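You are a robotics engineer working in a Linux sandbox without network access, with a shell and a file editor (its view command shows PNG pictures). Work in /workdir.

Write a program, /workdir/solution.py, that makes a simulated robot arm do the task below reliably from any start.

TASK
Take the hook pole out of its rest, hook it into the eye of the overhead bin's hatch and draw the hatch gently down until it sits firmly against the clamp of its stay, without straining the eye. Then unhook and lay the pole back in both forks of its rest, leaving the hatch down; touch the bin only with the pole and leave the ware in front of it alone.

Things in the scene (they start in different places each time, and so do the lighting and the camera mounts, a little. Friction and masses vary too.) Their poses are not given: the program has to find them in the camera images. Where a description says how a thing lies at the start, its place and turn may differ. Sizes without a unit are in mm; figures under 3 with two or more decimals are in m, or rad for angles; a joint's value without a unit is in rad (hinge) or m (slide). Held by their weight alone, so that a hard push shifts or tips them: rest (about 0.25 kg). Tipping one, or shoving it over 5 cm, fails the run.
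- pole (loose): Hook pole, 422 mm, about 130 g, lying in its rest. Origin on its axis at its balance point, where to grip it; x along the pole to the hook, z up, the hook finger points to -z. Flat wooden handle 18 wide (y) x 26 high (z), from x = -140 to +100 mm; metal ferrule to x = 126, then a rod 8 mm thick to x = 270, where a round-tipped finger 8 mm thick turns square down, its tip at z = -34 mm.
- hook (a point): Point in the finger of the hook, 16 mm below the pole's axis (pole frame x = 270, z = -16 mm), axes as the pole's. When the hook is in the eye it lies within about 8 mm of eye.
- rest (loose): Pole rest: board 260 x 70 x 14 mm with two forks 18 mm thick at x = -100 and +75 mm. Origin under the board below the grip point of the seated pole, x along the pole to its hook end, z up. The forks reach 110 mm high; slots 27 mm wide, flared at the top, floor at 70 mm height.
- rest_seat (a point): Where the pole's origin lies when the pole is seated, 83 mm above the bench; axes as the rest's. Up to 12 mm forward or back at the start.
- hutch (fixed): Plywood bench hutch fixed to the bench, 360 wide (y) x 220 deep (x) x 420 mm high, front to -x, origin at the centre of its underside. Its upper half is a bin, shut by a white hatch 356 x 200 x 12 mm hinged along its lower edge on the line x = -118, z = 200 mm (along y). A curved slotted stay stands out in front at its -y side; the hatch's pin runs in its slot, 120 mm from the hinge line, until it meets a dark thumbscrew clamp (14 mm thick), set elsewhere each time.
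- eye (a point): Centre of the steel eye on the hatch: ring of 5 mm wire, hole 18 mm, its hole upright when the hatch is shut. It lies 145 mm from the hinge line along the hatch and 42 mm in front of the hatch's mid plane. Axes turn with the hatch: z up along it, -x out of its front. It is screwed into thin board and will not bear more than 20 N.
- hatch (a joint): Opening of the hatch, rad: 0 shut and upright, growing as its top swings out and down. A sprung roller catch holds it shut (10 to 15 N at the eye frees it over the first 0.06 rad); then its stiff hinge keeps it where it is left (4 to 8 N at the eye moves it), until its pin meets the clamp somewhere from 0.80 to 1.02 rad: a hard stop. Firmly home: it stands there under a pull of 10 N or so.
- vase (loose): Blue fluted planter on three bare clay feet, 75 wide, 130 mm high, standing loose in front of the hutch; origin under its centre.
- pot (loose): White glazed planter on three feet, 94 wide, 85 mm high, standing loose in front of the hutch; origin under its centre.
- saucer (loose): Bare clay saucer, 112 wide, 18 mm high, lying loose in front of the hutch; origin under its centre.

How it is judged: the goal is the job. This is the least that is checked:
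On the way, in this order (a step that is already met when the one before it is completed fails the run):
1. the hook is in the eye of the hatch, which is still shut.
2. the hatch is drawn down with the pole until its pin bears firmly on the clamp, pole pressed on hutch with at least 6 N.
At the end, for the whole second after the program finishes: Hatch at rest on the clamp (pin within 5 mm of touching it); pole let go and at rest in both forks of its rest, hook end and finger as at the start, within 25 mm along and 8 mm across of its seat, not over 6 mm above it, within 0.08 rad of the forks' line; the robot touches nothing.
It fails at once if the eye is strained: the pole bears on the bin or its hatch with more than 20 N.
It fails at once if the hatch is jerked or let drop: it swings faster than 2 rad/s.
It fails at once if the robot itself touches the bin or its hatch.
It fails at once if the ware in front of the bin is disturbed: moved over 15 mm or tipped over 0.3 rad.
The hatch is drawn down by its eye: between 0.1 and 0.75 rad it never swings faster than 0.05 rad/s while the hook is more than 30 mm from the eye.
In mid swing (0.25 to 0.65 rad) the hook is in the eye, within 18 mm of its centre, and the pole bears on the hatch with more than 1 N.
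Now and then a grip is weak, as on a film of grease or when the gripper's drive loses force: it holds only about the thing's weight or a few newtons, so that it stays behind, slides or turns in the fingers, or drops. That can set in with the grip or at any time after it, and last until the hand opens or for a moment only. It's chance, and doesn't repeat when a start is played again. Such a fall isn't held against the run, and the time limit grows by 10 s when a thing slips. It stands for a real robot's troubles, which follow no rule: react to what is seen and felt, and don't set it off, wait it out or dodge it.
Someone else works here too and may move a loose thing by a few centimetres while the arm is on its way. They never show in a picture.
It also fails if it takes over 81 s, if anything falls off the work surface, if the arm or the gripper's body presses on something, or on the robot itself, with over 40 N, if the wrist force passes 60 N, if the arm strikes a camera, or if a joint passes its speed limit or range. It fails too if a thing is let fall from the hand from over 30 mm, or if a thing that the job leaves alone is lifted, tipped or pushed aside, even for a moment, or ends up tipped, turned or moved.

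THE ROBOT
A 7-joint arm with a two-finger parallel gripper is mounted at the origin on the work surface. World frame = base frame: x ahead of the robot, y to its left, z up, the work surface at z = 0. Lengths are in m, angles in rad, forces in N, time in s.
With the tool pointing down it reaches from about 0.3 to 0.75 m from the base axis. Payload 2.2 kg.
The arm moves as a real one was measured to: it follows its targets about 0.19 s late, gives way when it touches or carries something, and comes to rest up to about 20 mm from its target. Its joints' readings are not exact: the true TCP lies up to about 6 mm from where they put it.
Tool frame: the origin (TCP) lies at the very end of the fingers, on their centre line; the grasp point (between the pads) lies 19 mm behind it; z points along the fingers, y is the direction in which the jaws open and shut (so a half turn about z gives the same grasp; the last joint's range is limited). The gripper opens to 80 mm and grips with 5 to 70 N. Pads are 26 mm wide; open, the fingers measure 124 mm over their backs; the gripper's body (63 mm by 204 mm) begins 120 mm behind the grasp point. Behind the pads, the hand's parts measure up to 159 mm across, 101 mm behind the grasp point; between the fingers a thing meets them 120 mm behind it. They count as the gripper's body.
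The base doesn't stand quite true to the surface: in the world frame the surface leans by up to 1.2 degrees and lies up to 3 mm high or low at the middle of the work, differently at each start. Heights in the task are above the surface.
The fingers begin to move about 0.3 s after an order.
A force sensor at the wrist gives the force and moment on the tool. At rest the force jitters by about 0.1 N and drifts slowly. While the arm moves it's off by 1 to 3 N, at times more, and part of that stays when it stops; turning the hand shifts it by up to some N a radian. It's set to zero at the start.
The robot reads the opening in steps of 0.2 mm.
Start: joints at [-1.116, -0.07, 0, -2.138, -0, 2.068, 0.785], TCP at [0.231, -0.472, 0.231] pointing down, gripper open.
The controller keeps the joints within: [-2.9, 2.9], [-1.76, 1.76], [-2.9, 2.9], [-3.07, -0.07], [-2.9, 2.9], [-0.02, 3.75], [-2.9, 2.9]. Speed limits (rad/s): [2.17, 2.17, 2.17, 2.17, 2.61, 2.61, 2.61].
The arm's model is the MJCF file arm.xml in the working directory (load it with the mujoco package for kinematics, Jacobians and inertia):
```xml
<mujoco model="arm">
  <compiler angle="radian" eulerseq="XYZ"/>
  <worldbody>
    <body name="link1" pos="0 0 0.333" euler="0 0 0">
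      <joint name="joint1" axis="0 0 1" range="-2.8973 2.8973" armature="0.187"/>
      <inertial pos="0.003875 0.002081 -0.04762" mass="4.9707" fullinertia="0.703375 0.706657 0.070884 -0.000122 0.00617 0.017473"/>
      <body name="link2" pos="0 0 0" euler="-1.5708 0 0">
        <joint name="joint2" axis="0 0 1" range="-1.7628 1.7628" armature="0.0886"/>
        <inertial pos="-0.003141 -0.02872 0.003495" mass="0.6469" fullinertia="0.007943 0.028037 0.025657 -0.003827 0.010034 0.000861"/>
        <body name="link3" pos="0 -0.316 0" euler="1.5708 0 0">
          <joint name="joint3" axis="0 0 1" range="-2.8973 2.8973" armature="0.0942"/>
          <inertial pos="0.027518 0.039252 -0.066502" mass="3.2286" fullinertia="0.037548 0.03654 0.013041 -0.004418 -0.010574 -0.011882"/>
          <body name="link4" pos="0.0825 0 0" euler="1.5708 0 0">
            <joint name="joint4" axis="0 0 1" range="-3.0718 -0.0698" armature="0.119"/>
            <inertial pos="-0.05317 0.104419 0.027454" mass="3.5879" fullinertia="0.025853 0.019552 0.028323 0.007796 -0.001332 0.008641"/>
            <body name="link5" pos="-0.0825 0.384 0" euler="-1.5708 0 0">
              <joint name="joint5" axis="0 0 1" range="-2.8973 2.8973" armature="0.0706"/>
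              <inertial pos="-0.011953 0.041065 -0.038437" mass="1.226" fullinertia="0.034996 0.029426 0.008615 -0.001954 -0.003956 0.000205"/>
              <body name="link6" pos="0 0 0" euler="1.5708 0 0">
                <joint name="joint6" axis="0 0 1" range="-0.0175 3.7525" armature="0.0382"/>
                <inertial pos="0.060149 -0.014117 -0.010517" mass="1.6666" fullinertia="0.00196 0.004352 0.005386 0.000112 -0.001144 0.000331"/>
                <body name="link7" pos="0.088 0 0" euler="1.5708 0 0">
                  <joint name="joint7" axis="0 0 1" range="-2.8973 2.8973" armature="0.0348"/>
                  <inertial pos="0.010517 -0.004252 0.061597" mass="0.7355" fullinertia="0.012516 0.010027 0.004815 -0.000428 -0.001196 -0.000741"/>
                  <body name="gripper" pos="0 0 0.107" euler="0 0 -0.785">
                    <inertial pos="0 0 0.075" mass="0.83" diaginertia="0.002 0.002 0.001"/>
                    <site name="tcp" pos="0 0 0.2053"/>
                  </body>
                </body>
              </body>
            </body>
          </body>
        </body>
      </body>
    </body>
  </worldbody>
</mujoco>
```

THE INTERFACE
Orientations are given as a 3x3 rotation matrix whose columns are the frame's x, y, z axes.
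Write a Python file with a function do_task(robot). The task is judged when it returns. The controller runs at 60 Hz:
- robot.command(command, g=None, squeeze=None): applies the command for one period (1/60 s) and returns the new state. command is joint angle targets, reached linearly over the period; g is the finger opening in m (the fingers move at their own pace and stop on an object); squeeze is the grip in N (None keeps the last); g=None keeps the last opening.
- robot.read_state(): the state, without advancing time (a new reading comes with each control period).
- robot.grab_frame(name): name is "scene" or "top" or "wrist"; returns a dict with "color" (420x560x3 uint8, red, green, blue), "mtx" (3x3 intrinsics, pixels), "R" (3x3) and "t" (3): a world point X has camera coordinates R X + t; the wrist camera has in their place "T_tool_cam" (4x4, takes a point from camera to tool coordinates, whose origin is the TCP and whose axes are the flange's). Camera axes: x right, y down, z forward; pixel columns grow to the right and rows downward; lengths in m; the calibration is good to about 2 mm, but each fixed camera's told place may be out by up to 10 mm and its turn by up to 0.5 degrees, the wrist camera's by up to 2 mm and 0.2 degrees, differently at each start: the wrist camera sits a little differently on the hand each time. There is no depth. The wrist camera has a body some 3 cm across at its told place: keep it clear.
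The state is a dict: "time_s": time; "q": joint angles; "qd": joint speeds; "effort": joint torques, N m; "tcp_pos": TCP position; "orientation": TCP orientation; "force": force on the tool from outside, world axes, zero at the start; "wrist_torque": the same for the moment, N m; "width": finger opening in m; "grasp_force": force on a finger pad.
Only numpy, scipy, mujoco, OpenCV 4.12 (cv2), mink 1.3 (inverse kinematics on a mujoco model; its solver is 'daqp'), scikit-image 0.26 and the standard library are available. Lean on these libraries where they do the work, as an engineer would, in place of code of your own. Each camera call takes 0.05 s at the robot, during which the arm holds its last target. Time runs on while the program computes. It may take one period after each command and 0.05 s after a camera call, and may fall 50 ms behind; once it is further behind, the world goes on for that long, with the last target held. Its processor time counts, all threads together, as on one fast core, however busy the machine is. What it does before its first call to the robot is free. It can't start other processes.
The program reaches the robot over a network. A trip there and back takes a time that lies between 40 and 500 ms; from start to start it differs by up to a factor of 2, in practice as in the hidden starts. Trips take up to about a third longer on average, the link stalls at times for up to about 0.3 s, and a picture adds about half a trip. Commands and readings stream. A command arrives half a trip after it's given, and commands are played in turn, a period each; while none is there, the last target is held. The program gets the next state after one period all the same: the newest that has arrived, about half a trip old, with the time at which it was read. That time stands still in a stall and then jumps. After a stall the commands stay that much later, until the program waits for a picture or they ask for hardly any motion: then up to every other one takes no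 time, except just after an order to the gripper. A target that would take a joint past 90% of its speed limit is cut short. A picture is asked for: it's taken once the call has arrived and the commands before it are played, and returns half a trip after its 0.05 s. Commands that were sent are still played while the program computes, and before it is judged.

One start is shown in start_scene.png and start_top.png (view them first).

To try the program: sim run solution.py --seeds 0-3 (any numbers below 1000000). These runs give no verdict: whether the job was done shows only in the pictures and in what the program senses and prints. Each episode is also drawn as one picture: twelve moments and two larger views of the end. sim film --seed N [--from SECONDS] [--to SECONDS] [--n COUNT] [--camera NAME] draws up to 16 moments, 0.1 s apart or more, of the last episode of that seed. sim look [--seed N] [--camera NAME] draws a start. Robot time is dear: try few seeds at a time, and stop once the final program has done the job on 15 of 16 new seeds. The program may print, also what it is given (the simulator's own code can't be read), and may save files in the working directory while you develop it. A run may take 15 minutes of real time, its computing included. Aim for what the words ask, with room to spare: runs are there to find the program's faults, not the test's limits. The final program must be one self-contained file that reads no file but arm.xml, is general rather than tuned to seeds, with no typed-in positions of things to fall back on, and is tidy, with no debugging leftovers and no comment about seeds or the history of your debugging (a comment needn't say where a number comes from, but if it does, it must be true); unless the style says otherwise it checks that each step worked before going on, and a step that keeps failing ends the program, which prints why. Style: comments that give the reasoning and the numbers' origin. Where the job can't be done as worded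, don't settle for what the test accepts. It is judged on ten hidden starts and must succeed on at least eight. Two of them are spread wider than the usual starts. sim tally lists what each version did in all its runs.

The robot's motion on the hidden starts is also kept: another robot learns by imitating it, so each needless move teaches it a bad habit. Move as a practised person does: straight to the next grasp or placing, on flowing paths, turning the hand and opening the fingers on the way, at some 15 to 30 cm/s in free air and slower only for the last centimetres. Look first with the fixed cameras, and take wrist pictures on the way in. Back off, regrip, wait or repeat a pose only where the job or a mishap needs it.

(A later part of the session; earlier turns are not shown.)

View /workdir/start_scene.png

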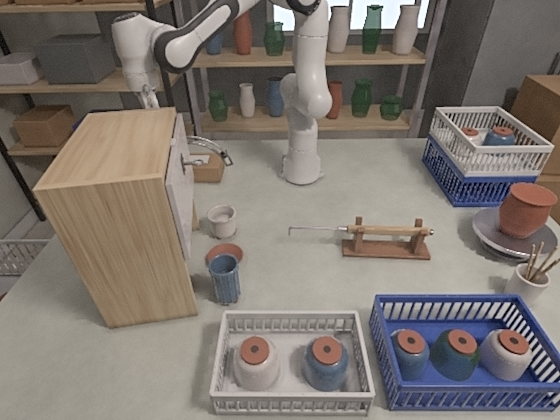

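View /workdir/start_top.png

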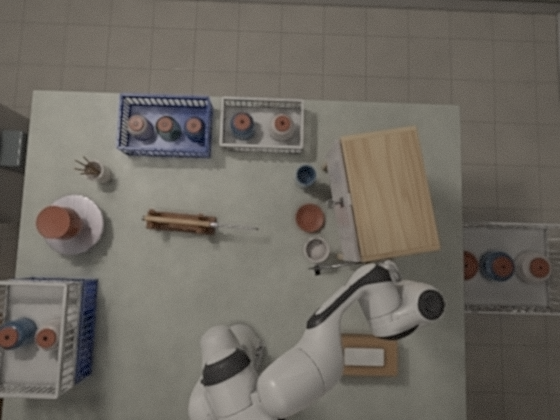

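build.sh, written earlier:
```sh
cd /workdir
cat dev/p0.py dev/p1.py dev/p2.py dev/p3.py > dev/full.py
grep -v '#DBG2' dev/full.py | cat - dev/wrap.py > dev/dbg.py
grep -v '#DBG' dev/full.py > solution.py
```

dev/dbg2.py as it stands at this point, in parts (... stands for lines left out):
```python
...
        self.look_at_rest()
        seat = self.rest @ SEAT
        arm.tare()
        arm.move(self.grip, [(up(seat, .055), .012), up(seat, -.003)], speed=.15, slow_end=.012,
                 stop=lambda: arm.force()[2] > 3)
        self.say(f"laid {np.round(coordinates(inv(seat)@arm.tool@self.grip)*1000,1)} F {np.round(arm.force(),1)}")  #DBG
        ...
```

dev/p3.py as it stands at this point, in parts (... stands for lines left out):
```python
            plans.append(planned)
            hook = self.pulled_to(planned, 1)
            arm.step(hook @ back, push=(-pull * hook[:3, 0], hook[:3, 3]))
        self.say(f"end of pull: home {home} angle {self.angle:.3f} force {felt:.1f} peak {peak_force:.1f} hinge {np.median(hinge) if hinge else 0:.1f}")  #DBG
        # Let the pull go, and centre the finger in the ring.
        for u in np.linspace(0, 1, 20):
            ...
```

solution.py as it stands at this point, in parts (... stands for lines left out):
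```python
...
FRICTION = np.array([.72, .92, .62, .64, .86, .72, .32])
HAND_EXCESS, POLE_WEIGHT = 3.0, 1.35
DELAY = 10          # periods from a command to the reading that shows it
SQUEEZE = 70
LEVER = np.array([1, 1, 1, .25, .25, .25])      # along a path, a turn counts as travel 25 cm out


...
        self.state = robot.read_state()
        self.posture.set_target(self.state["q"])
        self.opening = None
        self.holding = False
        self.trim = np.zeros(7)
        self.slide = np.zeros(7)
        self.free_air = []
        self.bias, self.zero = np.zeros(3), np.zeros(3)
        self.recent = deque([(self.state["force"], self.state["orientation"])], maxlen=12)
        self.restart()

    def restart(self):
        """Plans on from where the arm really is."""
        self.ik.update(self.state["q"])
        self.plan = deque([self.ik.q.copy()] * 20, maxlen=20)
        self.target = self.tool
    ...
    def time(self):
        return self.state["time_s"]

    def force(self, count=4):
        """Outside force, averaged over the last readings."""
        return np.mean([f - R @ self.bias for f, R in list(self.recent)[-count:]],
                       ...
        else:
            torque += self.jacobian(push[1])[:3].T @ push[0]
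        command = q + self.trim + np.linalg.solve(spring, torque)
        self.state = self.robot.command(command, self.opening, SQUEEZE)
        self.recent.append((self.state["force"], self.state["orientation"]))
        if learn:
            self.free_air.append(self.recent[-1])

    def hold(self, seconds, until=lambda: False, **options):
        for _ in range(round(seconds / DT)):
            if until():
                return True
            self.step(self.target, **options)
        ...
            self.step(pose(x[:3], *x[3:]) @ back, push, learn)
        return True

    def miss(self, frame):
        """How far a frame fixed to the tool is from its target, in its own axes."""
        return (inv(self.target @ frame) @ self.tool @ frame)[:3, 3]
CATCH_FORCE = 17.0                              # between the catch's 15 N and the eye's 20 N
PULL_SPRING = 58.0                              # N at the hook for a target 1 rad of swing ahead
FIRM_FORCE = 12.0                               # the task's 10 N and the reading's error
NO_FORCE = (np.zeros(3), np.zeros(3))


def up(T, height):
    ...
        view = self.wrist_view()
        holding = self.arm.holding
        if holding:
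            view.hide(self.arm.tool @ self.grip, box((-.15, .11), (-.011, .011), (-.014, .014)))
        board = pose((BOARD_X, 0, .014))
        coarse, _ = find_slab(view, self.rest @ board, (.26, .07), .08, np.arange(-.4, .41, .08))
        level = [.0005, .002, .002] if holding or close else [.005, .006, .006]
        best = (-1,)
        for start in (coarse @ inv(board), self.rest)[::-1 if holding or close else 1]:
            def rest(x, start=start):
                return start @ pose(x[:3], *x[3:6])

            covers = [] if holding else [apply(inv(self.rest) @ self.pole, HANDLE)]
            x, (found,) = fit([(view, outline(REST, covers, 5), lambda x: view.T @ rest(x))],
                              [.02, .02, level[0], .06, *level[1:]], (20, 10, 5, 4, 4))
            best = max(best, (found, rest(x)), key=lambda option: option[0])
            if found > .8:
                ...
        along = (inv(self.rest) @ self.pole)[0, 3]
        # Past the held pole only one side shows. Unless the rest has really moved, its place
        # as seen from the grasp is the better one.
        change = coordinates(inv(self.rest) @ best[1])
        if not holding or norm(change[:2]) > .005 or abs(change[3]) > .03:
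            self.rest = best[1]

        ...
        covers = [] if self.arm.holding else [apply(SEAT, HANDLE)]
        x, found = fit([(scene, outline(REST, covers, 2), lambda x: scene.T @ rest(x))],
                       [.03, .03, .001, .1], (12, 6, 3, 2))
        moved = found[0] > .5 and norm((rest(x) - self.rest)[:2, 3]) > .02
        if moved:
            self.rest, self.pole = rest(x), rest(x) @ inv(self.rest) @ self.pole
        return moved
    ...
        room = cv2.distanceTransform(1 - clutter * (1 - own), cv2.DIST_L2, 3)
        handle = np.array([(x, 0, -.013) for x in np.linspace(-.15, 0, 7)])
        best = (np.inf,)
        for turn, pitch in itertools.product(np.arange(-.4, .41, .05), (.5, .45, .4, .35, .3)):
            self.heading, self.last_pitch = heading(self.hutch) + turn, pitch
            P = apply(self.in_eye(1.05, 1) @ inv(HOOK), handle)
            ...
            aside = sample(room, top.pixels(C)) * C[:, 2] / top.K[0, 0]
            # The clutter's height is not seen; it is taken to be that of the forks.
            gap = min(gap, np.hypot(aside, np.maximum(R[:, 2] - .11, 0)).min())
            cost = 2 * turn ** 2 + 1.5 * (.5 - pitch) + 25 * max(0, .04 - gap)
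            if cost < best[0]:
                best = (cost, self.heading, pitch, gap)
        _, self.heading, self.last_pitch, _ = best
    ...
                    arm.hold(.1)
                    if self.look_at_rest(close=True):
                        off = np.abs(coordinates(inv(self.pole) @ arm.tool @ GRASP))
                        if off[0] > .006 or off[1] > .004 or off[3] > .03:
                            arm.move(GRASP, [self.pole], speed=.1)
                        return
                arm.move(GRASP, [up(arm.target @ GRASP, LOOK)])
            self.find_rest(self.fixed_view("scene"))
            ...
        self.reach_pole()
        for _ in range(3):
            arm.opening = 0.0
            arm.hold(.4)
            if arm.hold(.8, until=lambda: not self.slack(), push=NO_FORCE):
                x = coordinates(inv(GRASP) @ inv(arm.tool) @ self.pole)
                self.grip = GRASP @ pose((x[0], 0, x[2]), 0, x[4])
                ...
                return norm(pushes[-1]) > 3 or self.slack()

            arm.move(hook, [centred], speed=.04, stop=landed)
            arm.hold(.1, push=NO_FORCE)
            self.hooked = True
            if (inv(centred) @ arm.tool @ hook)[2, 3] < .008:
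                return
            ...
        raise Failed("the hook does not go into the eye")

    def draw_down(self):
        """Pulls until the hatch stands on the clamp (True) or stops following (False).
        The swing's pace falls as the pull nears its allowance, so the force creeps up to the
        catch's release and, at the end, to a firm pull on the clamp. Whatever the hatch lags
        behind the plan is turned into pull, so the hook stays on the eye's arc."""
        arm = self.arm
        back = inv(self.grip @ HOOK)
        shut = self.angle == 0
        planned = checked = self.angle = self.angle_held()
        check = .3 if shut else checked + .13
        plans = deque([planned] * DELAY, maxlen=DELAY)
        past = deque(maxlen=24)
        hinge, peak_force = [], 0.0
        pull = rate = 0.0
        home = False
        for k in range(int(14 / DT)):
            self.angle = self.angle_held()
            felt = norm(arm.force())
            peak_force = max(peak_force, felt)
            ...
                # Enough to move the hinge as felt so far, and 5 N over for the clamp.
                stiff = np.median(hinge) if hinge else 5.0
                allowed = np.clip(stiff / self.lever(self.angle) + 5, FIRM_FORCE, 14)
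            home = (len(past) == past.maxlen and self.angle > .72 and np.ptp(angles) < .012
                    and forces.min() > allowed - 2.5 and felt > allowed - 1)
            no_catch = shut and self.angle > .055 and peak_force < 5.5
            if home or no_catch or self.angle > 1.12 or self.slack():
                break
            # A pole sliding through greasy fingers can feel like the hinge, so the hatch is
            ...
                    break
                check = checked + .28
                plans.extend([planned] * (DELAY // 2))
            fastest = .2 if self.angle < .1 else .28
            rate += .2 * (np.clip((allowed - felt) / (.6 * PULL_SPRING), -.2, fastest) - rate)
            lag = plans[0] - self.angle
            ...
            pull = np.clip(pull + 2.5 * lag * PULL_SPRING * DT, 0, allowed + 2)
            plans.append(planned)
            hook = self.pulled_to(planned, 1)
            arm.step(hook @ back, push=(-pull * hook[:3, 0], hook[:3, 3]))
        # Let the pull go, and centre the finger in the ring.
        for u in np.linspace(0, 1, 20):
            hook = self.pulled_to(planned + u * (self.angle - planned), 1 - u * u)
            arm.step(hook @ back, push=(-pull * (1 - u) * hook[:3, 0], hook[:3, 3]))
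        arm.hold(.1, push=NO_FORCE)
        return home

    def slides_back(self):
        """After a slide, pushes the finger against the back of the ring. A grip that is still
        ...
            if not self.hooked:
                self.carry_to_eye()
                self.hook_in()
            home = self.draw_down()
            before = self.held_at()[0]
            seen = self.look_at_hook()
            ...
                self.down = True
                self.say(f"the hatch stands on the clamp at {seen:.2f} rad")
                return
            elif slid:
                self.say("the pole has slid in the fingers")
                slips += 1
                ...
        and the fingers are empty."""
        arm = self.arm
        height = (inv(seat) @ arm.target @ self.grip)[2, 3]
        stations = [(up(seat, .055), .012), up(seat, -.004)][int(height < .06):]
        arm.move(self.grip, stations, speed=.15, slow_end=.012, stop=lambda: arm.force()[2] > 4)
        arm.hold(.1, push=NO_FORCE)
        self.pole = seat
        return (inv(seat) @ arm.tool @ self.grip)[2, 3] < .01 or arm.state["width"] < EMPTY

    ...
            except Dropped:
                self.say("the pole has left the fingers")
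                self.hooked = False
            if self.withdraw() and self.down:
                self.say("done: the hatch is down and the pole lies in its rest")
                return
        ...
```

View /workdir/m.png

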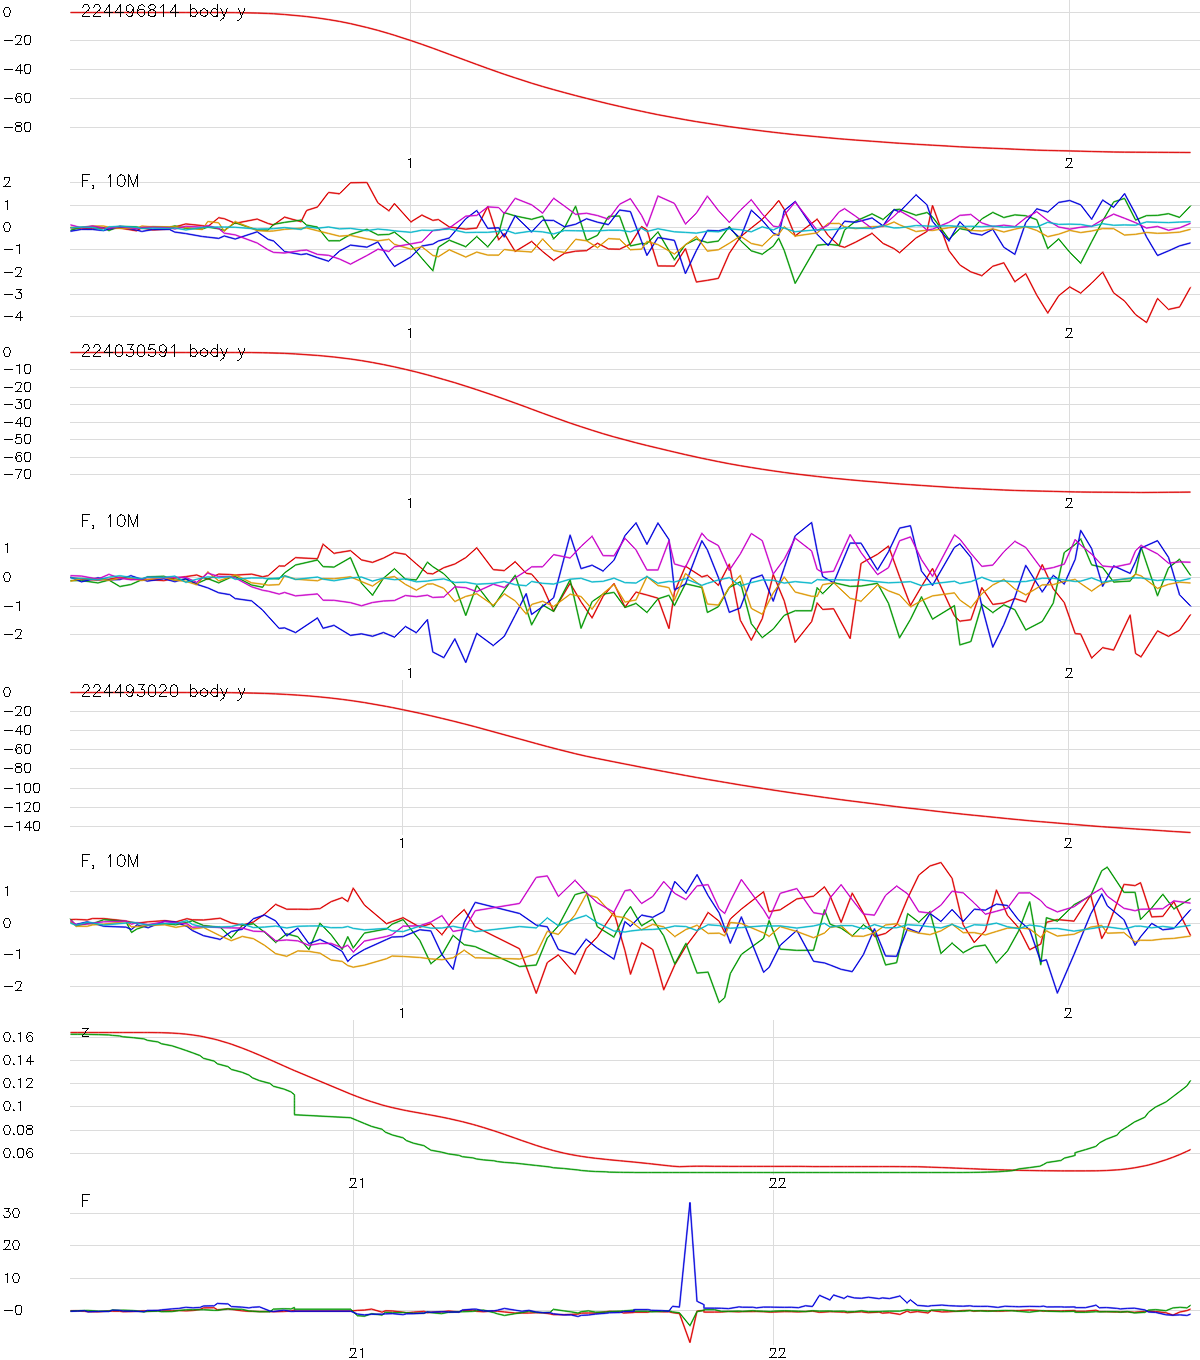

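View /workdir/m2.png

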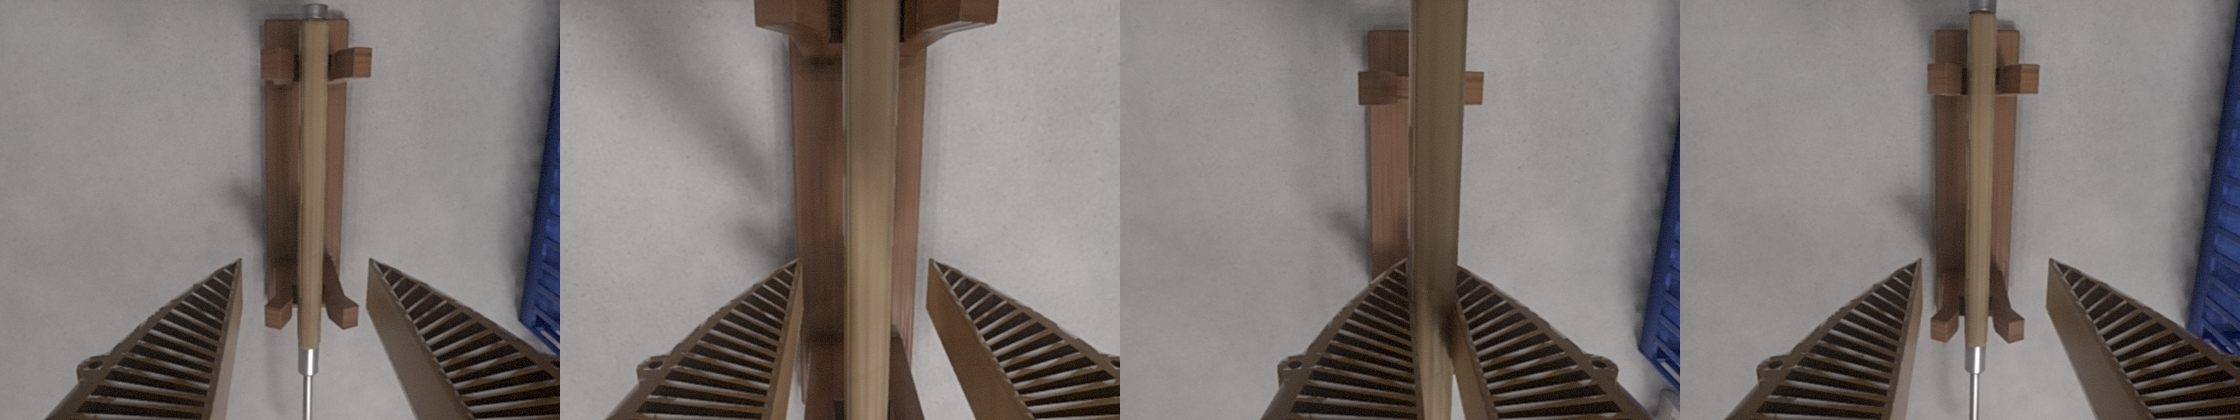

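```bash
cd /workdir; python - <<'E'
def rep(s,a,b):
    assert s.count(a)==1,(s.count(a),a); return s.replace(a,b)
s=open('dev/p2.py').read()
s=rep(s,'''        self.state = self.robot.command(command, self.opening, SQUEEZE)
''','''        before = self.time
        self.state = self.robot.command(command, self.opening, SQUEEZE)
        self.silent = self.silent + 1 if self.time == before else 0
''')
s=rep(s,"        self.holding = False\n","        self.holding = False\n        self.silent = 0             # periods without a new reading\n")
s=rep(s,'''    def force(self''','''    @property
    def stalled(self):
        """Ordinary jitter on the link repeats a reading up to three times."""
        return self.silent > 3

    def force(self''')
s=rep(s,'''        self.restart()

    def restart(self):
        """Plans on from where the arm really is."""
''','')
s=rep(s,'''    def miss(self, frame):''','''    def settle(self, frame, height):
        """Lets the arm finish a descent: until the frame is within height of its target, or
        has met something. After a stall the arm is further behind than usual."""
        self.hold(.05, push=NO_FORCE)
        self.hold(.5, until=lambda: self.miss(frame)[2] < height or norm(self.force()) > 1.5)

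    def miss(self, frame):''')
s=rep(s,"SQUEEZE = 70\n","SQUEEZE = 70        # the most there is: the pads alone keep the long pole from turning\nNO_FORCE = (np.zeros(3), np.zeros(3))\n")
s=rep(s,'''    def hold(self, seconds, until=lambda: False, **options):
''','''    def hold(self, seconds, until=lambda: False, **options):
        """Keeps the target. Returns True if until() came about in time."""
''')
open('dev/p2.py','w').write(s)

s=open('dev/p3.py').read()
s=rep(s,"NO_FORCE = (np.zeros(3), np.zeros(3))\n","")
s=rep(s,"box((-.15, .11), (-.011, .011), (-.014, .014))","box((-.15, .11), (-.013, .013), (-.014, .014))")
s=rep(s,'''                              [.02, .02, level[0], .06, *level[1:]]''','''                              [.02, .02, level[0], turn, *level[1:]]''')
s=rep(s,'''        for start in (coarse @ inv(board), self.rest)[::-1 if holding or close else 1]:
''','''        starts = [(coarse @ inv(board), .06), (self.rest, .006 if holding else .06)]
        for start, turn in starts[::-1] if holding or close else starts:
''')
s=rep(s,"norm(change[:2]) > .005 or abs(change[3]) > .03","norm(change[:2]) > .007 or abs(change[3]) > .04")
s=rep(s,"        moved = found[0] > .5 and norm((rest(x) - self.rest)[:2, 3]) > .02\n","""        # The two cameras disagree by up to 1 cm and 0.01 rad about a rest that has not moved.
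        change = coordinates(inv(self.rest) @ rest(x))
        moved = found[0] > .5 and (norm(change[:2]) > .02 or abs(change[3]) > .04)
""")
s=s.replace("change = coordinates(inv(self.rest)","change = coordinates(inv(self.rest)")
s=rep(s,"np.arange(-.4, .41, .05), (.5, .45, .4, .35, .3)","np.arange(-.5, .51, .05), (.5, .42, .34, .26, .2)")
s=rep(s,'''            cost = 2 * turn ** 2 + 1.5 * (.5 - pitch) + 25 * max(0, .04 - gap)
''','''            stretch = max(0, norm(P[-1, :2]) - .67)
            cost = 2 * turn ** 2 + 1.5 * (.5 - pitch) + 25 * max(0, .04 - gap) + 10 * stretch
''')
s=rep(s,'''                        if off[0] > .006 or off[1] > .004 or off[3] > .03:
                            arm.move(GRASP, [self.pole], speed=.1)
''','''                        if norm(off[:2]) > .008 or off[3] > .03:
                            arm.move(GRASP, [self.pole], speed=.1)
''')
s=rep(s,'''            arm.hold(.4)
''','''            # The last millimetres are put right while the fingers get going.
            arm.move(GRASP, [self.pole], speed=.02)
''')
s=rep(s,"if arm.hold(.8, until=lambda: not self.slack()","if arm.hold(1.2, until=lambda: not self.slack()")
s=rep(s,'''            arm.hold(.1, push=NO_FORCE)
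            self.say(f"in''','''            arm.settle(hook, .003)
            self.say(f"in''')
s=rep(s,'''speed=.15, slow_end=.012, stop=lambda: arm.force()[2] > 4)
        arm.hold(.1, push=NO_FORCE)
''','''speed=.15, slow_end=.008, creep=.025,
                 stop=lambda: arm.force()[2] > 4)
        arm.settle(self.grip, .006)
''')
s=rep(s,"up(seat, -.004)","up(seat, -.003)")
s=rep(s,'''            self.angle = self.angle_held()
            felt = norm''','''            if arm.stalled:
                arm.step(arm.target, push)
                continue
            self.angle = self.angle_held()
            felt = norm''')
s=rep(s,'''            arm.step(hook @ back, push=(-pull * hook[:3, 0], hook[:3, 3]))
''','''            push = (-pull * hook[:3, 0], hook[:3, 3])
            arm.step(hook @ back, push)
''')
s=rep(s,"        home = False\n","        push, firm = NO_FORCE, False\n")
s=rep(s,'''            home = (len(past) == past.maxlen and self.angle > .72 and np.ptp(angles) < .012
''','''            firm = (len(past) == past.maxlen and np.ptp(angles) < .012
''')
s=rep(s,"if home or no_catch","if firm or no_catch")
s=rep(s,"end of pull: home {home}","end of pull: firm {firm}").replace("force {felt:.1f} peak","force {norm(arm.force()):.1f} peak")
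s=rep(s,"        return home\n","        return firm, peak_force\n")
s=rep(s,"Pulls until the hatch stands on the clamp (True) or stops following (False).\n","Pulls until the hatch stands firm or stops following. Returns whether it stood\n        firm, and the greatest pull.\n")
s=rep(s,"fastest = .2 if self.angle < .1 else .28","fastest = .28 if .1 < self.angle < .75 else .2")
a=s.index('            home = self.draw_down()'); b=s.index('            elif slid:')
s=s[:a]+'''            firm, peak_force = self.draw_down()
            before = self.held_at()[0]
            seen = self.look_at_hook()
            if seen is None:
                seen = self.look_at_hook()
            if seen is None:
                raise Failed("the pole is not seen in the hand")
            held = self.angle_held(0)
            slid = before - self.held_at()[0] > .006
            # The first 0.1 rad may not show in the pictures, but the catch is felt.
            self.angle = held if seen or (peak_force > 5.5 and held > .05) else 0.0
            if abs((seen or self.angle) - held) > (.1 if seen else .045):
                self.say("the hook is not in the eye")
                self.angle, self.hooked = seen, False
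                arm.move(self.grip @ HOOK, [arm.target @ self.grip @ HOOK @ pose((0, 0, .04))],
                         speed=.1)
            elif firm and self.angle > .72:         # the clamp is at 0.80 rad or more
                self.down = True
                self.say(f"the hatch stands on the clamp at {self.angle:.2f} rad")
                return
'''+s[b:]
s=rep(s,'''            if self.withdraw() and self.down:''','''            if self.withdraw() and self.down:''')
open('dev/p3.py','w').write(s)
E
sh dev/build.sh; sed -n '/- the arm$/,$p' solution.py; python - <<'E'
import pickle,glob,numpy as np
for fn in sorted(glob.glob('/workdir/data/run_*.pkl')):
    log,_,_=pickle.load(open(fn,'rb')); a=np.array([l['angle'] for l in log]); F=np.array([np.linalg.norm(l['F']) for l in log]); m=np.abs(np.gradient(a))>0
    t=np.array([l['time_s'] for l in log]); 
    print(fn[-13:],'catch %.1f'%F[m&(a<.2)].max(),'max %.1f'%F[m].max(),'mid min %.1f'%np.convolve(F,np.ones(3)/3,'same')[m&(a>.25)&(a<.65)].min())
E
```

```text
# ---------------------------------------------------------------- the arm

# The arm's response, fitted to logged joint torques and angles: a spring and damper on each
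# joint and another at the flange, dry friction, and a hand heavier than the controller knows.
JOINT_SPRING = np.diag([40., 30, 50, 25, 35, 25, 10])
JOINT_DAMPER = np.diag([4., 6, 5, 5, 3, 2, 1])
FLANGE_SPRING = np.diag([400.] * 3 + [15.] * 3)
FLANGE_DAMPER = np.diag([37.] * 3 + [2.] * 3)
FRICTION = np.array([.72, .92, .62, .64, .86, .72, .32])
HAND_EXCESS, POLE_WEIGHT = 3.0, 1.35
DELAY = 10          # periods from a command to the reading that shows it
SQUEEZE = 70        # the most there is: the pads alone keep the long pole from turning
NO_FORCE = (np.zeros(3), np.zeros(3))
LEVER = np.array([1, 1, 1, .25, .25, .25])      # along a path, a turn counts as travel 25 cm out


def rounded(points, count=30):
    """Samples of a polyline of pose coordinates whose corners are cut by parabolas.
    Points are (coordinates, how far from the corner the cut may begin)."""
    X = np.array([x for x, _ in points])
    legs = norm(np.diff(X, axis=0) * LEVER, axis=1) + 1e-9
    most = 1.0 if len(legs) == 2 else .5        # a leg between two corners is shared
    line, u = [X[:1]], np.linspace(0, 1, count)[:, None] ** 1.5
    for k in range(1, len(X) - 1):
        before, after = (min(points[k][1] / legs[j], most) for j in (k - 1, k))
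        a, b = X[k] + before * (X[k - 1] - X[k]), X[k] + after * (X[k + 1] - X[k])
        line.append((1 - u) ** 2 * a + 2 * u * (1 - u) * X[k] + u ** 2 * b)
    return np.vstack(line + [X[-1:]])


def timed_path(points, speed=.28, slow_start=0.0, slow_end=0.0, creep=.04):
    """One row of pose coordinates a period along rounded(points), as fast as the speed and
    the bends allow. The first and last stretches can be held to a creep."""
    line = rounded(points) * LEVER
    along = np.r_[0, np.cumsum(norm(np.diff(line, axis=0), axis=1) + 1e-9)]
    s = np.linspace(0, along[-1], 200)
    X = np.array([np.interp(s, along, column) for column in line.T]).T
    accel = .7
    bend = norm(np.gradient(np.gradient(X, s, axis=0), s, axis=0), axis=1)
    cap = np.minimum(speed ** 2, accel / (bend + 1e-6))
    cap[(s < slow_start) | (s > s[-1] - slow_end)] = creep ** 2
    cap[[0, -1]] = 0
    v = np.sqrt(np.min(cap + 2 * accel * np.abs(s[:, None] - s), axis=1))
    t = np.r_[0, np.cumsum(2 * np.diff(s) / (v[1:] + v[:-1]))]
    ticks = np.arange(-4, t[-1] / DT + 6) * DT
    s = uniform_filter1d(np.interp(ticks, t, s), 9, mode="nearest")
    return np.array([np.interp(s, along, column) for column in line.T]).T / LEVER


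class Arm:
    """Tracks tool poses to about a millimetre although the arm is soft and sticky, by adding
    to each target the deflection that the needed joint torques take."""

    def __init__(self, robot):
        self.robot = robot
        self.model = mujoco.MjModel.from_xml_path("arm.xml")
        self.ik = mink.Configuration(self.model)
        self.reach = mink.FrameTask("tcp", "site", 1.0, .3)
        # The spare freedom is spent on keeping joint 3 still, and so the elbow upright.
        self.posture = mink.PostureTask(self.model, cost=1e-4 + 1e-2 * np.eye(7)[2])
        self.limits = [mink.ConfigurationLimit(self.model)]
        self.state = robot.read_state()
        self.posture.set_target(self.state["q"])
        self.opening = None
        self.holding = False
        self.silent = 0             # periods without a new reading
        self.trim = np.zeros(7)
        self.slide = np.zeros(7)
        self.free_air = []
        self.bias, self.zero = np.zeros(3), np.zeros(3)
        self.recent = deque([(self.state["force"], self.state["orientation"])], maxlen=12)
        self.ik.update(self.state["q"])
        self.plan = deque([self.ik.q.copy()] * 20, maxlen=20)
        self.target = self.tool

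    @property
    def tool(self):
        T = np.eye(4)
        T[:3, :3], T[:3, 3] = self.state["orientation"], self.state["tcp_pos"]
        return T

    @property
    def time(self):
        return self.state["time_s"]

    @property
    def stalled(self):
        """Ordinary jitter on the link repeats a reading up to three times."""
        return self.silent > 3

    def force(self, count=4):
        """Outside force, averaged over the last readings."""
        return np.mean([f - R @ self.bias for f, R in list(self.recent)[-count:]],
                       axis=0) - self.zero

    def tare(self):
        self.zero = self.zero + self.force(12)

    def learn_bias(self):
        """The force reading holds an offset that turns with the hand. It is fitted to the
        readings taken in free air so far."""
        F = np.array([f for f, _ in self.free_air]).ravel()
        A = np.vstack([np.c_[R, np.eye(3)] for _, R in self.free_air])
        self.bias = np.linalg.solve(A.T @ A + 2 * np.diag([1, 1, 1, 0, 0, 0]), A.T @ F)[:3]

    def picture(self, name):
        frame = self.robot.grab_frame(name)
        self.state = self.robot.read_state()
        self.recent.extend([(self.state["force"], self.state["orientation"])] * 6)
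        return frame

    def jacobian(self, point):
        J = np.zeros((6, 7))
        mujoco.mj_jac(self.model, self.ik.data, J[:3], J[3:], point, self.model.nbody - 1)
        return J

    def step(self, target, push=None, learn=False):
        """One period towards a tool pose. push = (force, point) marks contact: that force is
        exerted there, and position errors are no longer trimmed away."""
        self.target = target
        self.reach.set_target(mink.SE3.from_matrix(target))
        for _ in range(2):
            self.ik.integrate_inplace(mink.solve_ik(
                self.ik, [self.reach, self.posture], 1.0, "daqp", 1e-6, limits=self.limits), 1.0)
        self.plan.append(self.ik.q.copy())
        plan = np.array(self.plan)
        q, speed = plan[-1], (plan[-1] - plan[-2]) / DT
        accel = (plan[-1] - 2 * plan[-3] + plan[-5]) / (2 * DT) ** 2
        # The link's delay varies, so the reading is compared with the nearest recent target.
        errors = plan[:-6] - self.state["q"]
        errors = errors[:-1, None] + np.linspace(0, 1, 6)[:, None] * np.diff(errors, axis=0)[:, None]
        errors = errors.reshape(-1, 7)
        error = errors[np.argmin(norm(errors, axis=1))]

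        data = self.ik.data
        J = self.jacobian(data.xpos[-1])
        spring = JOINT_SPRING + J.T @ FLANGE_SPRING @ J
        damper = JOINT_DAMPER + J.T @ FLANGE_DAMPER @ J
        inertial = np.zeros(7)
        mujoco.mj_crb(self.model, data)
        mujoco.mj_mulM(self.model, data, inertial, np.clip(accel, -4, 4))
        # Friction is offset in the way each joint has to go, a little short so it can't hunt.
        self.slide += .3 * (np.clip((speed + 2 * error) / .006, -1, 1) - self.slide)
        torque = (damper @ speed + inertial + .9 * FRICTION * self.slide
                  + J[2] * HAND_EXCESS
                  + self.jacobian(target[:3, 3])[2] * POLE_WEIGHT * self.holding)
        if push is None:
            self.trim = np.clip(self.trim + 2.2 * DT * np.clip(error, -.004, .004), -.02, .02)
        else:
            torque += self.jacobian(push[1])[:3].T @ push[0]
        command = q + self.trim + np.linalg.solve(spring, torque)
        before = self.time
        self.state = self.robot.command(command, self.opening, SQUEEZE)
        self.silent = self.silent + 1 if self.time == before else 0
        self.recent.append((self.state["force"], self.state["orientation"]))
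        if learn:
            self.free_air.append(self.recent[-1])

    def hold(self, seconds, until=lambda: False, **options):
        """Keeps the target. Returns True if until() came about in time."""
        for _ in range(round(seconds / DT)):
            if until():
                return True
            self.step(self.target, **options)
        return False

    def move(self, frame, stations, stop=lambda: False, push=None, learn=False, **pace):
        """Moves a frame fixed to the tool through stations: poses, or (pose, corner cut).
        Returns False if stop() cut the move short."""
        stations = [s if isinstance(s, tuple) else (s, 0) for s in [self.target @ frame, *stations]]
        rows = timed_path([(coordinates(T), cut) for T, cut in stations], **pace)
        back = inv(frame)
        for k, x in enumerate(rows):
            if stop():
                # Brake along the path over 0.2 s rather than dead.
                for u in k - 1 + np.cumsum(np.linspace(1, 0, 12)):
                    x = [np.interp(u, np.arange(len(rows)), column) for column in rows.T]
                    self.step(pose(x[:3], *x[3:]) @ back, push)
                return False
            self.step(pose(x[:3], *x[3:]) @ back, push, learn)
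        return True

    def settle(self, frame, height):
        """Lets the arm finish a descent: until the frame is within height of its target, or
        has met something. After a stall the arm is further behind than usual."""
        self.hold(.05, push=NO_FORCE)
        self.hold(.5, until=lambda: self.miss(frame)[2] < height or norm(self.force()) > 1.5)

    def miss(self, frame):
        """How far a frame fixed to the tool is from its target, in its own axes."""
        return (inv(self.target @ frame) @ self.tool @ frame)[:3, 3]


# ---------------------------------------------------------------- the job

# The pole in the tool frame as it is taken: its hook away from the wrist camera, which keeps
# joint 7 in mid range, and its axis 32 mm behind the finger tips, which leaves room to slip.
GRASP = pose((0, 0, -.032), np.pi, 0, np.pi)
OPEN = .06
LOOK = .15                                      # from this high the wrist camera sees all the handle
OVER_SEAT = pose((-.015, 0, .115))              # from here it sees the rest's end past the held pole
EMPTY = .008                                    # the 18 mm handle reads 14 mm or more
# The pads can't take much moment about their axis, so the pole pulls along its length and is
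# raised towards the way the eye travels: 0.28 rad below level at first, atan(42 / 145).
FIRST_PITCH = .28
EYE_RADIUS = norm(EYE)
WIRE_RADIUS, WIRE_TO_FINGER = .0115, .0065      # from the ring's centre; axis to axis in contact
CATCH_FORCE = 17.0                              # between the catch's 15 N and the eye's 20 N
PULL_SPRING = 58.0                              # N at the hook for a target 1 rad of swing ahead
FIRM_FORCE = 12.0                               # the task's 10 N and the reading's error


def up(T, height):
    return pose((0, 0, height)) @ T


def told(frame):
    T = np.eye(4)
    T[:3, :3], T[:3, 3] = frame["R"], frame["t"]
    return T


class Job:
    def __init__(self, robot):
        self.arm = Arm(robot)
        self.grip = GRASP           # the pole in the tool frame
        self.offset = np.eye(4)     # from the fixed cameras' world to the arm's, near the hutch
        self.offset_known = False
        self.angle = 0.0            # the hatch's opening
        self.hooked = self.down = self.rest_moved = False
        self.fresh_look = False     # the pole has just been seen in its rest from above

    def say(self, text):
        print(f"{self.arm.time:5.1f} s  {text}")

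    # ------------------------------------------------------------ seeing

    def survey(self):
        """Finds the hutch and the rest, the bench's lean and the fixed cameras' true places."""
        frames = [self.arm.picture(name) for name in ("scene", "top")]
        self.first = views = [View(frame, told(frame)) for frame in frames]
        top = views[1]
        middle = np.array([.55, 0, 0])      # of the arm's reach; the search covers all of it
        turns = np.arange(0, np.pi, .1)
        hutch, _ = find_slab(top, up(pose(middle), .42), (.22, .36), .65, turns, .03)
        hutch = up(hutch, -.42)
        top.hide(hutch, box((-.14, .14), (-.21, .21), (0, .42)))
        rest, _ = find_slab(top, up(pose(middle), .03), (.26, .07), .5, turns)
        top.hidden[:] = 0
        # A rectangle has two ways round: the hatch faces the rest, and the hook the hutch.
        way = hutch[:3, 3] - rest[:3, 3]
        hutch, rest = (T if T[:3, 0] @ way > 0 else T @ pose(yaw=np.pi) for T in (hutch, rest))
        rest = rest @ pose((-BOARD_X, 0, -.03))

        def on_bench(x, T, own):
            return (pose(middle + (0, 0, x[0]), 0, x[1], x[2]) @ pose(-middle) @ T
                    @ pose((own[0], own[1], 0), own[2]))

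        def camera(x, k):
            return nudge(x[10 + 6 * k:16 + 6 * k]) @ views[k].T

        shapes = [(outline(HUTCH, [apply(hatch_pose(np.eye(4), 0), HATCH)]),
                   lambda x: on_bench(x, hutch, x[3:6])),
                  (outline(REST, [apply(SEAT, HANDLE)], 2), lambda x: on_bench(x, rest, x[6:9]))]
        shapes += [(cue, lambda x: on_bench(x, rest, x[6:9]) @ SEAT @ pose((x[9], 0, 0)))
                   for cue in (handle_ends, rod)]
        terms = [(view, cue, lambda x, k=k, place=place: camera(x, k) @ place(x))
                 for k, view in enumerate(views) for cue, place in shapes]
        spread = [.002, .01, .01] + [.03, .03, .1] * 2 + [.01] + ([.005] * 3 + [.004] * 3) * 2
        x, found = fit(terms, spread, (12, 7, 4, 2, 2))
        if min(found[0], found[1], found[4], found[5]) < .3:
            return False
        self.seen_hutch = self.hutch = on_bench(x, hutch, x[3:6])
        self.rest = on_bench(x, rest, x[6:9])
        self.pole = self.rest @ SEAT @ pose((x[9], 0, 0))
        views[0].T, views[1].T = camera(x, 0), camera(x, 1)
        return True

    def wrist_view(self):
        frame = self.arm.picture("wrist")
        view = View(frame, inv(self.arm.tool @ frame["T_tool_cam"]))
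        for part in fingers(self.arm.state["width"]):
            view.hide(self.arm.tool, part)
        return view

    def look_at_rest(self, close=False):
        """Places the rest, and the pole if it lies there, from a wrist picture. The search is
        wide, because someone may have moved it. From close by the handle's ends are hidden."""
        view = self.wrist_view()
        holding = self.arm.holding
        if holding:
            view.hide(self.arm.tool @ self.grip, box((-.15, .11), (-.013, .013), (-.014, .014)))
        board = pose((BOARD_X, 0, .014))
        coarse, _ = find_slab(view, self.rest @ board, (.26, .07), .08, np.arange(-.4, .41, .08))
        level = [.0005, .002, .002] if holding or close else [.005, .006, .006]
        best = (-1,)
        starts = [(coarse @ inv(board), .06), (self.rest, .006 if holding else .06)]
        for start, turn in starts[::-1] if holding or close else starts:
            def rest(x, start=start):
                return start @ pose(x[:3], *x[3:6])

            covers = [] if holding else [apply(inv(self.rest) @ self.pole, HANDLE)]
            x, (found,) = fit([(view, outline(REST, covers, 5), lambda x: view.T @ rest(x))],
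                              [.02, .02, level[0], turn, *level[1:]], (20, 10, 5, 4, 4))
< truncated lines 305-594 >
...rget @ self.grip @ HOOK
            stations = [(self.behind(hover), .1), hover]
            if self.over_rest():
                # Straight up until the finger tips clear the forks.
                stations.insert(0, (up(here, self.rest[2, 3] + .205 - here[2, 3]), .07))
            elif norm((here - hover)[:3, 3]) < .12:
                stations = [hover]
            if arm.move(self.grip @ HOOK, stations, slow_start=.005, creep=.08,
                        stop=lambda: self.slack() or self.bumped()):
                return
            if self.over_rest():
                self.say("the grip has given way at the lift: taking the pole afresh")
                if not self.lower(self.pole):
                    raise WeakGrip
                self.let_go()
                self.fresh_look = True
                self.take_pole()
            else:
                self.say("the grip or the load has changed on the way: looking at the pole")
                self.look_at_pole([self.fixed_view("scene")], at_hutch=False)
                self.require_grip()
        raise WeakGrip

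    def require_grip(self):
        along, below, turn = self.held_at()
        if self.slack() or abs(along) > .04 or below < -.018 or abs(turn) > .2:
            raise WeakGrip

    def hook_in(self):
        """From a hover near the eye: aim by the pictures, then lower the finger along its own
        axis. It has 5 mm of play; if it lands on the wire, the way it is pushed is the way in."""
        arm = self.arm
        hint = np.zeros(3)
        for _ in range(6):
            arm.hold(.1)
            seen = self.look_at_hook()
            if seen is None:
                continue
            self.require_grip()
            hook = self.grip @ HOOK
            if self.rest_moved or abs(seen - self.angle) > .07:
                self.angle = seen
                self.plan_pull()
                arm.move(hook, [self.hover()], speed=.15)
                continue
            centred = self.in_eye(self.angle) @ pose(hint)
            arm.tare()
            arm.move(hook, [centred @ pose((0, 0, .031))], speed=.08)
            arm.hold(.8, until=lambda: norm(arm.miss(hook)[:2]) < .002)
            pushes = [np.zeros(3)]

            def landed():
                pushes.append(arm.force() @ centred[:3, :3])
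                return norm(pushes[-1]) > 3 or self.slack()

            arm.move(hook, [centred], speed=.04, stop=landed)
            arm.settle(hook, .003)
            self.hooked = True
            if (inv(centred) @ arm.tool @ hook)[2, 3] < .008:
                return
            self.say("the finger has met the wire: aiming again")
            hint += np.clip(.003 * pushes[-1], -.003, .003) * (1, 1, 0)
            arm.move(hook, [centred @ pose((0, 0, .044))], speed=.1)
            self.hooked = False
        raise Failed("the hook does not go into the eye")

    def draw_down(self):
        """Pulls until the hatch stands firm or stops following. Returns whether it stood
        firm, and the greatest pull.
        The swing's pace falls as the pull nears its allowance, so the force creeps up to the
        catch's release and, at the end, to a firm pull on the clamp. Whatever the hatch lags
        behind the plan is turned into pull, so the hook stays on the eye's arc."""
        arm = self.arm
        back = inv(self.grip @ HOOK)
        shut = self.angle == 0
        planned = checked = self.angle = self.angle_held()
        check = .3 if shut else checked + .13
        plans = deque([planned] * DELAY, maxlen=DELAY)
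        past = deque(maxlen=24)
        hinge, peak_force = [], 0.0
        pull = rate = 0.0
        push, firm = NO_FORCE, False
        for k in range(int(14 / DT)):
            if arm.stalled:
                arm.step(arm.target, push)
                continue
            self.angle = self.angle_held()
            felt = norm(arm.force())
            peak_force = max(peak_force, felt)
            past.append((self.angle, felt))
            angles, forces = np.array(past).T
            if .25 < self.angle < .7:
                hinge.append(felt * self.lever(self.angle))
            allowed = CATCH_FORCE
            if self.angle > .15:
                # Enough to move the hinge as felt so far, and 5 N over for the clamp.
                stiff = np.median(hinge) if hinge else 5.0
                allowed = np.clip(stiff / self.lever(self.angle) + 5, FIRM_FORCE, 14)
            firm = (len(past) == past.maxlen and np.ptp(angles) < .012
                    and forces.min() > allowed - 2.5 and felt > allowed - 1)
            no_catch = shut and self.angle > .055 and peak_force < 5.5
            if firm or no_catch or self.angle > 1.12 or self.slack():
                break
            # A pole sliding through greasy fingers can feel like the hinge, so the hatch is
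            # watched: every quarter radian, and sooner if the pull goes light.
            light = forces[-12:].mean() < 1.7 and self.angle > max(checked + .08, .15)
            faint_catch = shut and checked < .1 and self.angle > .14 and peak_force < 7
            if self.angle > check or light or faint_catch:
                scene = self.fixed_view("scene")
                checked = self.angle = self.angle_held()
                seen = find_opening([scene], self.seen_hutch, checked - .02)
                if seen < checked - .08:
                    break
                check = checked + .28
                plans.extend([planned] * (DELAY // 2))
            fastest = .28 if .1 < self.angle < .75 else .2
            rate += .2 * (np.clip((allowed - felt) / (.6 * PULL_SPRING), -.2, fastest) - rate)
            lag = plans[0] - self.angle
            planned += (rate - 2.5 * lag) * DT
            pull = np.clip(pull + 2.5 * lag * PULL_SPRING * DT, 0, allowed + 2)
            plans.append(planned)
            hook = self.pulled_to(planned, 1)
            push = (-pull * hook[:3, 0], hook[:3, 3])
            arm.step(hook @ back, push)
        # Let the pull go, and centre the finger in the ring.
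        for u in np.linspace(0, 1, 20):
            hook = self.pulled_to(planned + u * (self.angle - planned), 1 - u * u)
            arm.step(hook @ back, push=(-pull * (1 - u) * hook[:3, 0], hook[:3, 3]))
        arm.hold(.1, push=NO_FORCE)
        return firm, peak_force

    def slides_back(self):
        """After a slide, pushes the finger against the back of the ring. A grip that is still
        weak lets the pole slide back to its balance point, without which it would swing down
        once unhooked. A grip that has recovered does not."""
        arm = self.arm
        hook, along = self.grip @ HOOK, self.held_at()[0]
        centred = self.in_eye(self.angle)
        play = (inv(self.in_eye(self.angle, 1)) @ centred)[0, 3]
        arm.tare()
        # The soft arm gives about 2.5 mm a newton, so the target lies 16 mm further on. The
        # move ends early by what the hand goes on during the delay.
        arm.move(hook, [centred @ pose((play - along + .016, 0, 0))], speed=.025, push=NO_FORCE,
                 stop=lambda: (norm(arm.force()) > 7
                               or (inv(centred) @ arm.tool @ hook)[0, 3] > play - along - .007))
        arm.move(hook, [arm.tool @ hook], speed=.1, push=NO_FORCE)
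        arm.move(hook, [arm.tool @ hook @ pose((-play, 0, 0))], speed=.06, push=NO_FORCE)
        self.angle = self.angle_held(0) if self.look_at_hook() else 0.0
        return self.held_at()[0] - along > .004

    def work_hatch(self):
        """Hooks in and pulls, and goes on from wherever the hatch is after a miss or a slip."""
        arm = self.arm
        slips = 0
        for _ in range(5):
            if not self.hooked:
                self.carry_to_eye()
                self.hook_in()
            firm, peak_force = self.draw_down()
            before = self.held_at()[0]
            seen = self.look_at_hook()
            if seen is None:
                seen = self.look_at_hook()
            if seen is None:
                raise Failed("the pole is not seen in the hand")
            held = self.angle_held(0)
            slid = before - self.held_at()[0] > .006
            # The first 0.1 rad may not show in the pictures, but the catch is felt.
            self.angle = held if seen or (peak_force > 5.5 and held > .05) else 0.0
            if abs((seen or self.angle) - held) > (.1 if seen else .045):
                self.say("the hook is not in the eye")
                self.angle, self.hooked = seen, False
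                arm.move(self.grip @ HOOK, [arm.target @ self.grip @ HOOK @ pose((0, 0, .04))],
                         speed=.1)
            elif firm and self.angle > .72:         # the clamp is at 0.80 rad or more
                self.down = True
                self.say(f"the hatch stands on the clamp at {self.angle:.2f} rad")
                return
            elif slid:
                self.say("the pole has slid in the fingers")
                slips += 1
                if self.slides_back() or slips > 1:
                    raise WeakGrip
            self.require_grip()
        raise Failed("the hatch does not come down to the clamp")

    def seat(self):
        """Where to lay the pole: its seat, unless slipped fingers would then meet a fork."""
        along = self.held_at()[0]
        return self.rest @ SEAT @ pose((np.clip(along, -.066, .042) - along, 0, 0))

    def carry_back(self, speed):
        """Out of the eye along the finger, back from under the hatch, and over the rest."""
        arm = self.arm
        for _ in range(3):
            hook = self.grip @ HOOK
            here, above = arm.target @ hook, self.seat() @ OVER_SEAT @ HOOK
            if not self.hooked:
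                if not self.over_rest():
                    near = norm((here - self.hover())[:3, 3]) < .1
                    arm.move(hook, [(self.behind(here), .1), above][int(not near):], speed=speed)
                return
            out = here @ pose((0, 0, .042))
            if arm.move(hook, [(out, .012), (self.behind(out), .1), above], speed=speed,
                        slow_start=.026, creep=.06, stop=self.bumped):
                self.hooked = False
                return
            self.say("the hook has caught: easing off")
            arm.move(hook, [arm.tool @ hook], speed=.1, push=NO_FORCE)
            seen = self.look_at_hook()
            self.angle = self.angle if seen is None else seen
            centred = self.in_eye(self.angle)
            self.hooked = norm((arm.tool @ self.grip @ HOOK - centred)[:3, 3]) < .028
            if self.hooked:
                arm.move(self.grip @ HOOK, [centred], speed=.06, push=NO_FORCE)
        raise Failed("the hook does not come out of the eye")

    def lower(self, seat):
        """Lowers the pole into the forks. True if it has got down there, or is there already
        and the fingers are empty."""
        arm = self.arm
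        height = (inv(seat) @ arm.target @ self.grip)[2, 3]
        stations = [(up(seat, .055), .012), up(seat, -.003)][int(height < .06):]
        arm.move(self.grip, stations, speed=.15, slow_end=.008, creep=.025,
                 stop=lambda: arm.force()[2] > 4)
        arm.settle(self.grip, .006)
        self.pole = seat
        return (inv(seat) @ arm.tool @ self.grip)[2, 3] < .01 or arm.state["width"] < EMPTY

    def lay_back(self):
        """Checks pole, hatch and rest from above the rest, and lays the pole in the forks."""
        arm = self.arm
        for _ in range(5):
            if not self.over_rest():
                scene = self.fixed_view("scene")
                self.look_at_pole([scene], at_hutch=False)
                seen = find_opening([scene], self.seen_hutch, self.angle)
                if self.down and 0 < seen < self.angle - .1:
                    self.say("the hatch has been lifted off the clamp")
                    self.down, self.angle = False, seen
                if self.find_rest(scene) or not self.look_at_rest():
                    arm.move(self.grip, [self.seat() @ OVER_SEAT])
                    arm.hold(.1)
                    continue
                arm.tare()
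            if self.lower(self.seat()):
                return
            self.say("the pole has met the top of a fork: looking again")
            arm.move(self.grip, [(up(arm.target @ self.grip, .05), .02), self.seat() @ OVER_SEAT],
                     speed=.15)
            arm.hold(.1)
        raise Failed("the pole does not go into the forks")

    def withdraw(self):
        """Opens the hand and lifts it. True if the pole is seen to lie in its seat."""
        arm = self.arm
        self.let_go()
        here = arm.target @ GRASP
        above = up(self.pole, LOOK)
        arm.move(GRASP, [(up(here, .08), .04), above] if here[2, 3] < above[2, 3] - .08 else [above])
        arm.hold(.1)
        self.fresh_look = self.look_at_rest()
        return self.fresh_look and abs((inv(self.rest) @ self.pole)[0, 3]) < .016

    def run(self):
        arm = self.arm
        if not any(self.survey() for _ in range(3)):
            raise Failed("the hutch and the rest are not seen")
        self.first_rest = self.rest
        arm.opening = OPEN
        arm.move(GRASP, self.way_out(up(self.pole, LOOK)), learn=True, speed=.37)
        arm.hold(.1, learn=True)
        arm.learn_bias()
        for _ in range(4):
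            self.take_pole()
            try:
                speed = .28
                try:
                    if not self.down:
                        self.work_hatch()
                except WeakGrip:
                    self.say("the grip is weak: laying the pole back to take it afresh")
                    speed = .17
                self.carry_back(speed)
                self.lay_back()
            except Dropped:
                self.say("the pole has left the fingers")
                self.hooked = False
            if self.withdraw() and self.down:
                self.say("done: the hatch is down and the pole lies in its rest")
                return
        raise Failed("the pole keeps slipping")


def do_task(robot):
    job = Job(robot)
    try:
        job.run()
    except Failed as reason:
        job.say(f"stopped: {reason}")
223543948.pkl catch 8.6 max 15.2 mid min 3.2
223547598.pkl catch 9.0 max 14.7 mid min 2.7
224025409.pkl catch 8.7 max 12.8 mid min 2.0
224026861.pkl catch 8.8 max 11.7 mid min 2.1
224030591.pkl catch 9.9 max 12.4 mid min 3.0
224034639.pkl catch 8.9 max 11.7 mid min 3.0
224075529.pkl catch 9.0 max 12.3 mid min 2.9
224088098.pkl catch 9.5 max 13.2 mid min 3.1
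224446293.pkl catch 8.8 max 12.4 mid min 2.8
224447897.pkl catch 8.8 max 12.2 mid min 2.0
224447931.pkl catch 9.0 max 13.2 mid min 2.9
224451169.pkl catch 8.6 max 11.6 mid min 2.5
224490449.pkl catch 8.8 max 12.1 mid min 2.5
224490598.pkl catch 8.3 max 12.5 mid min 2.5
224493020.pkl catch 8.9 max 11.4 mid min 3.3
224496814.pkl catch 9.0 max 12.8 mid min 2.9
```

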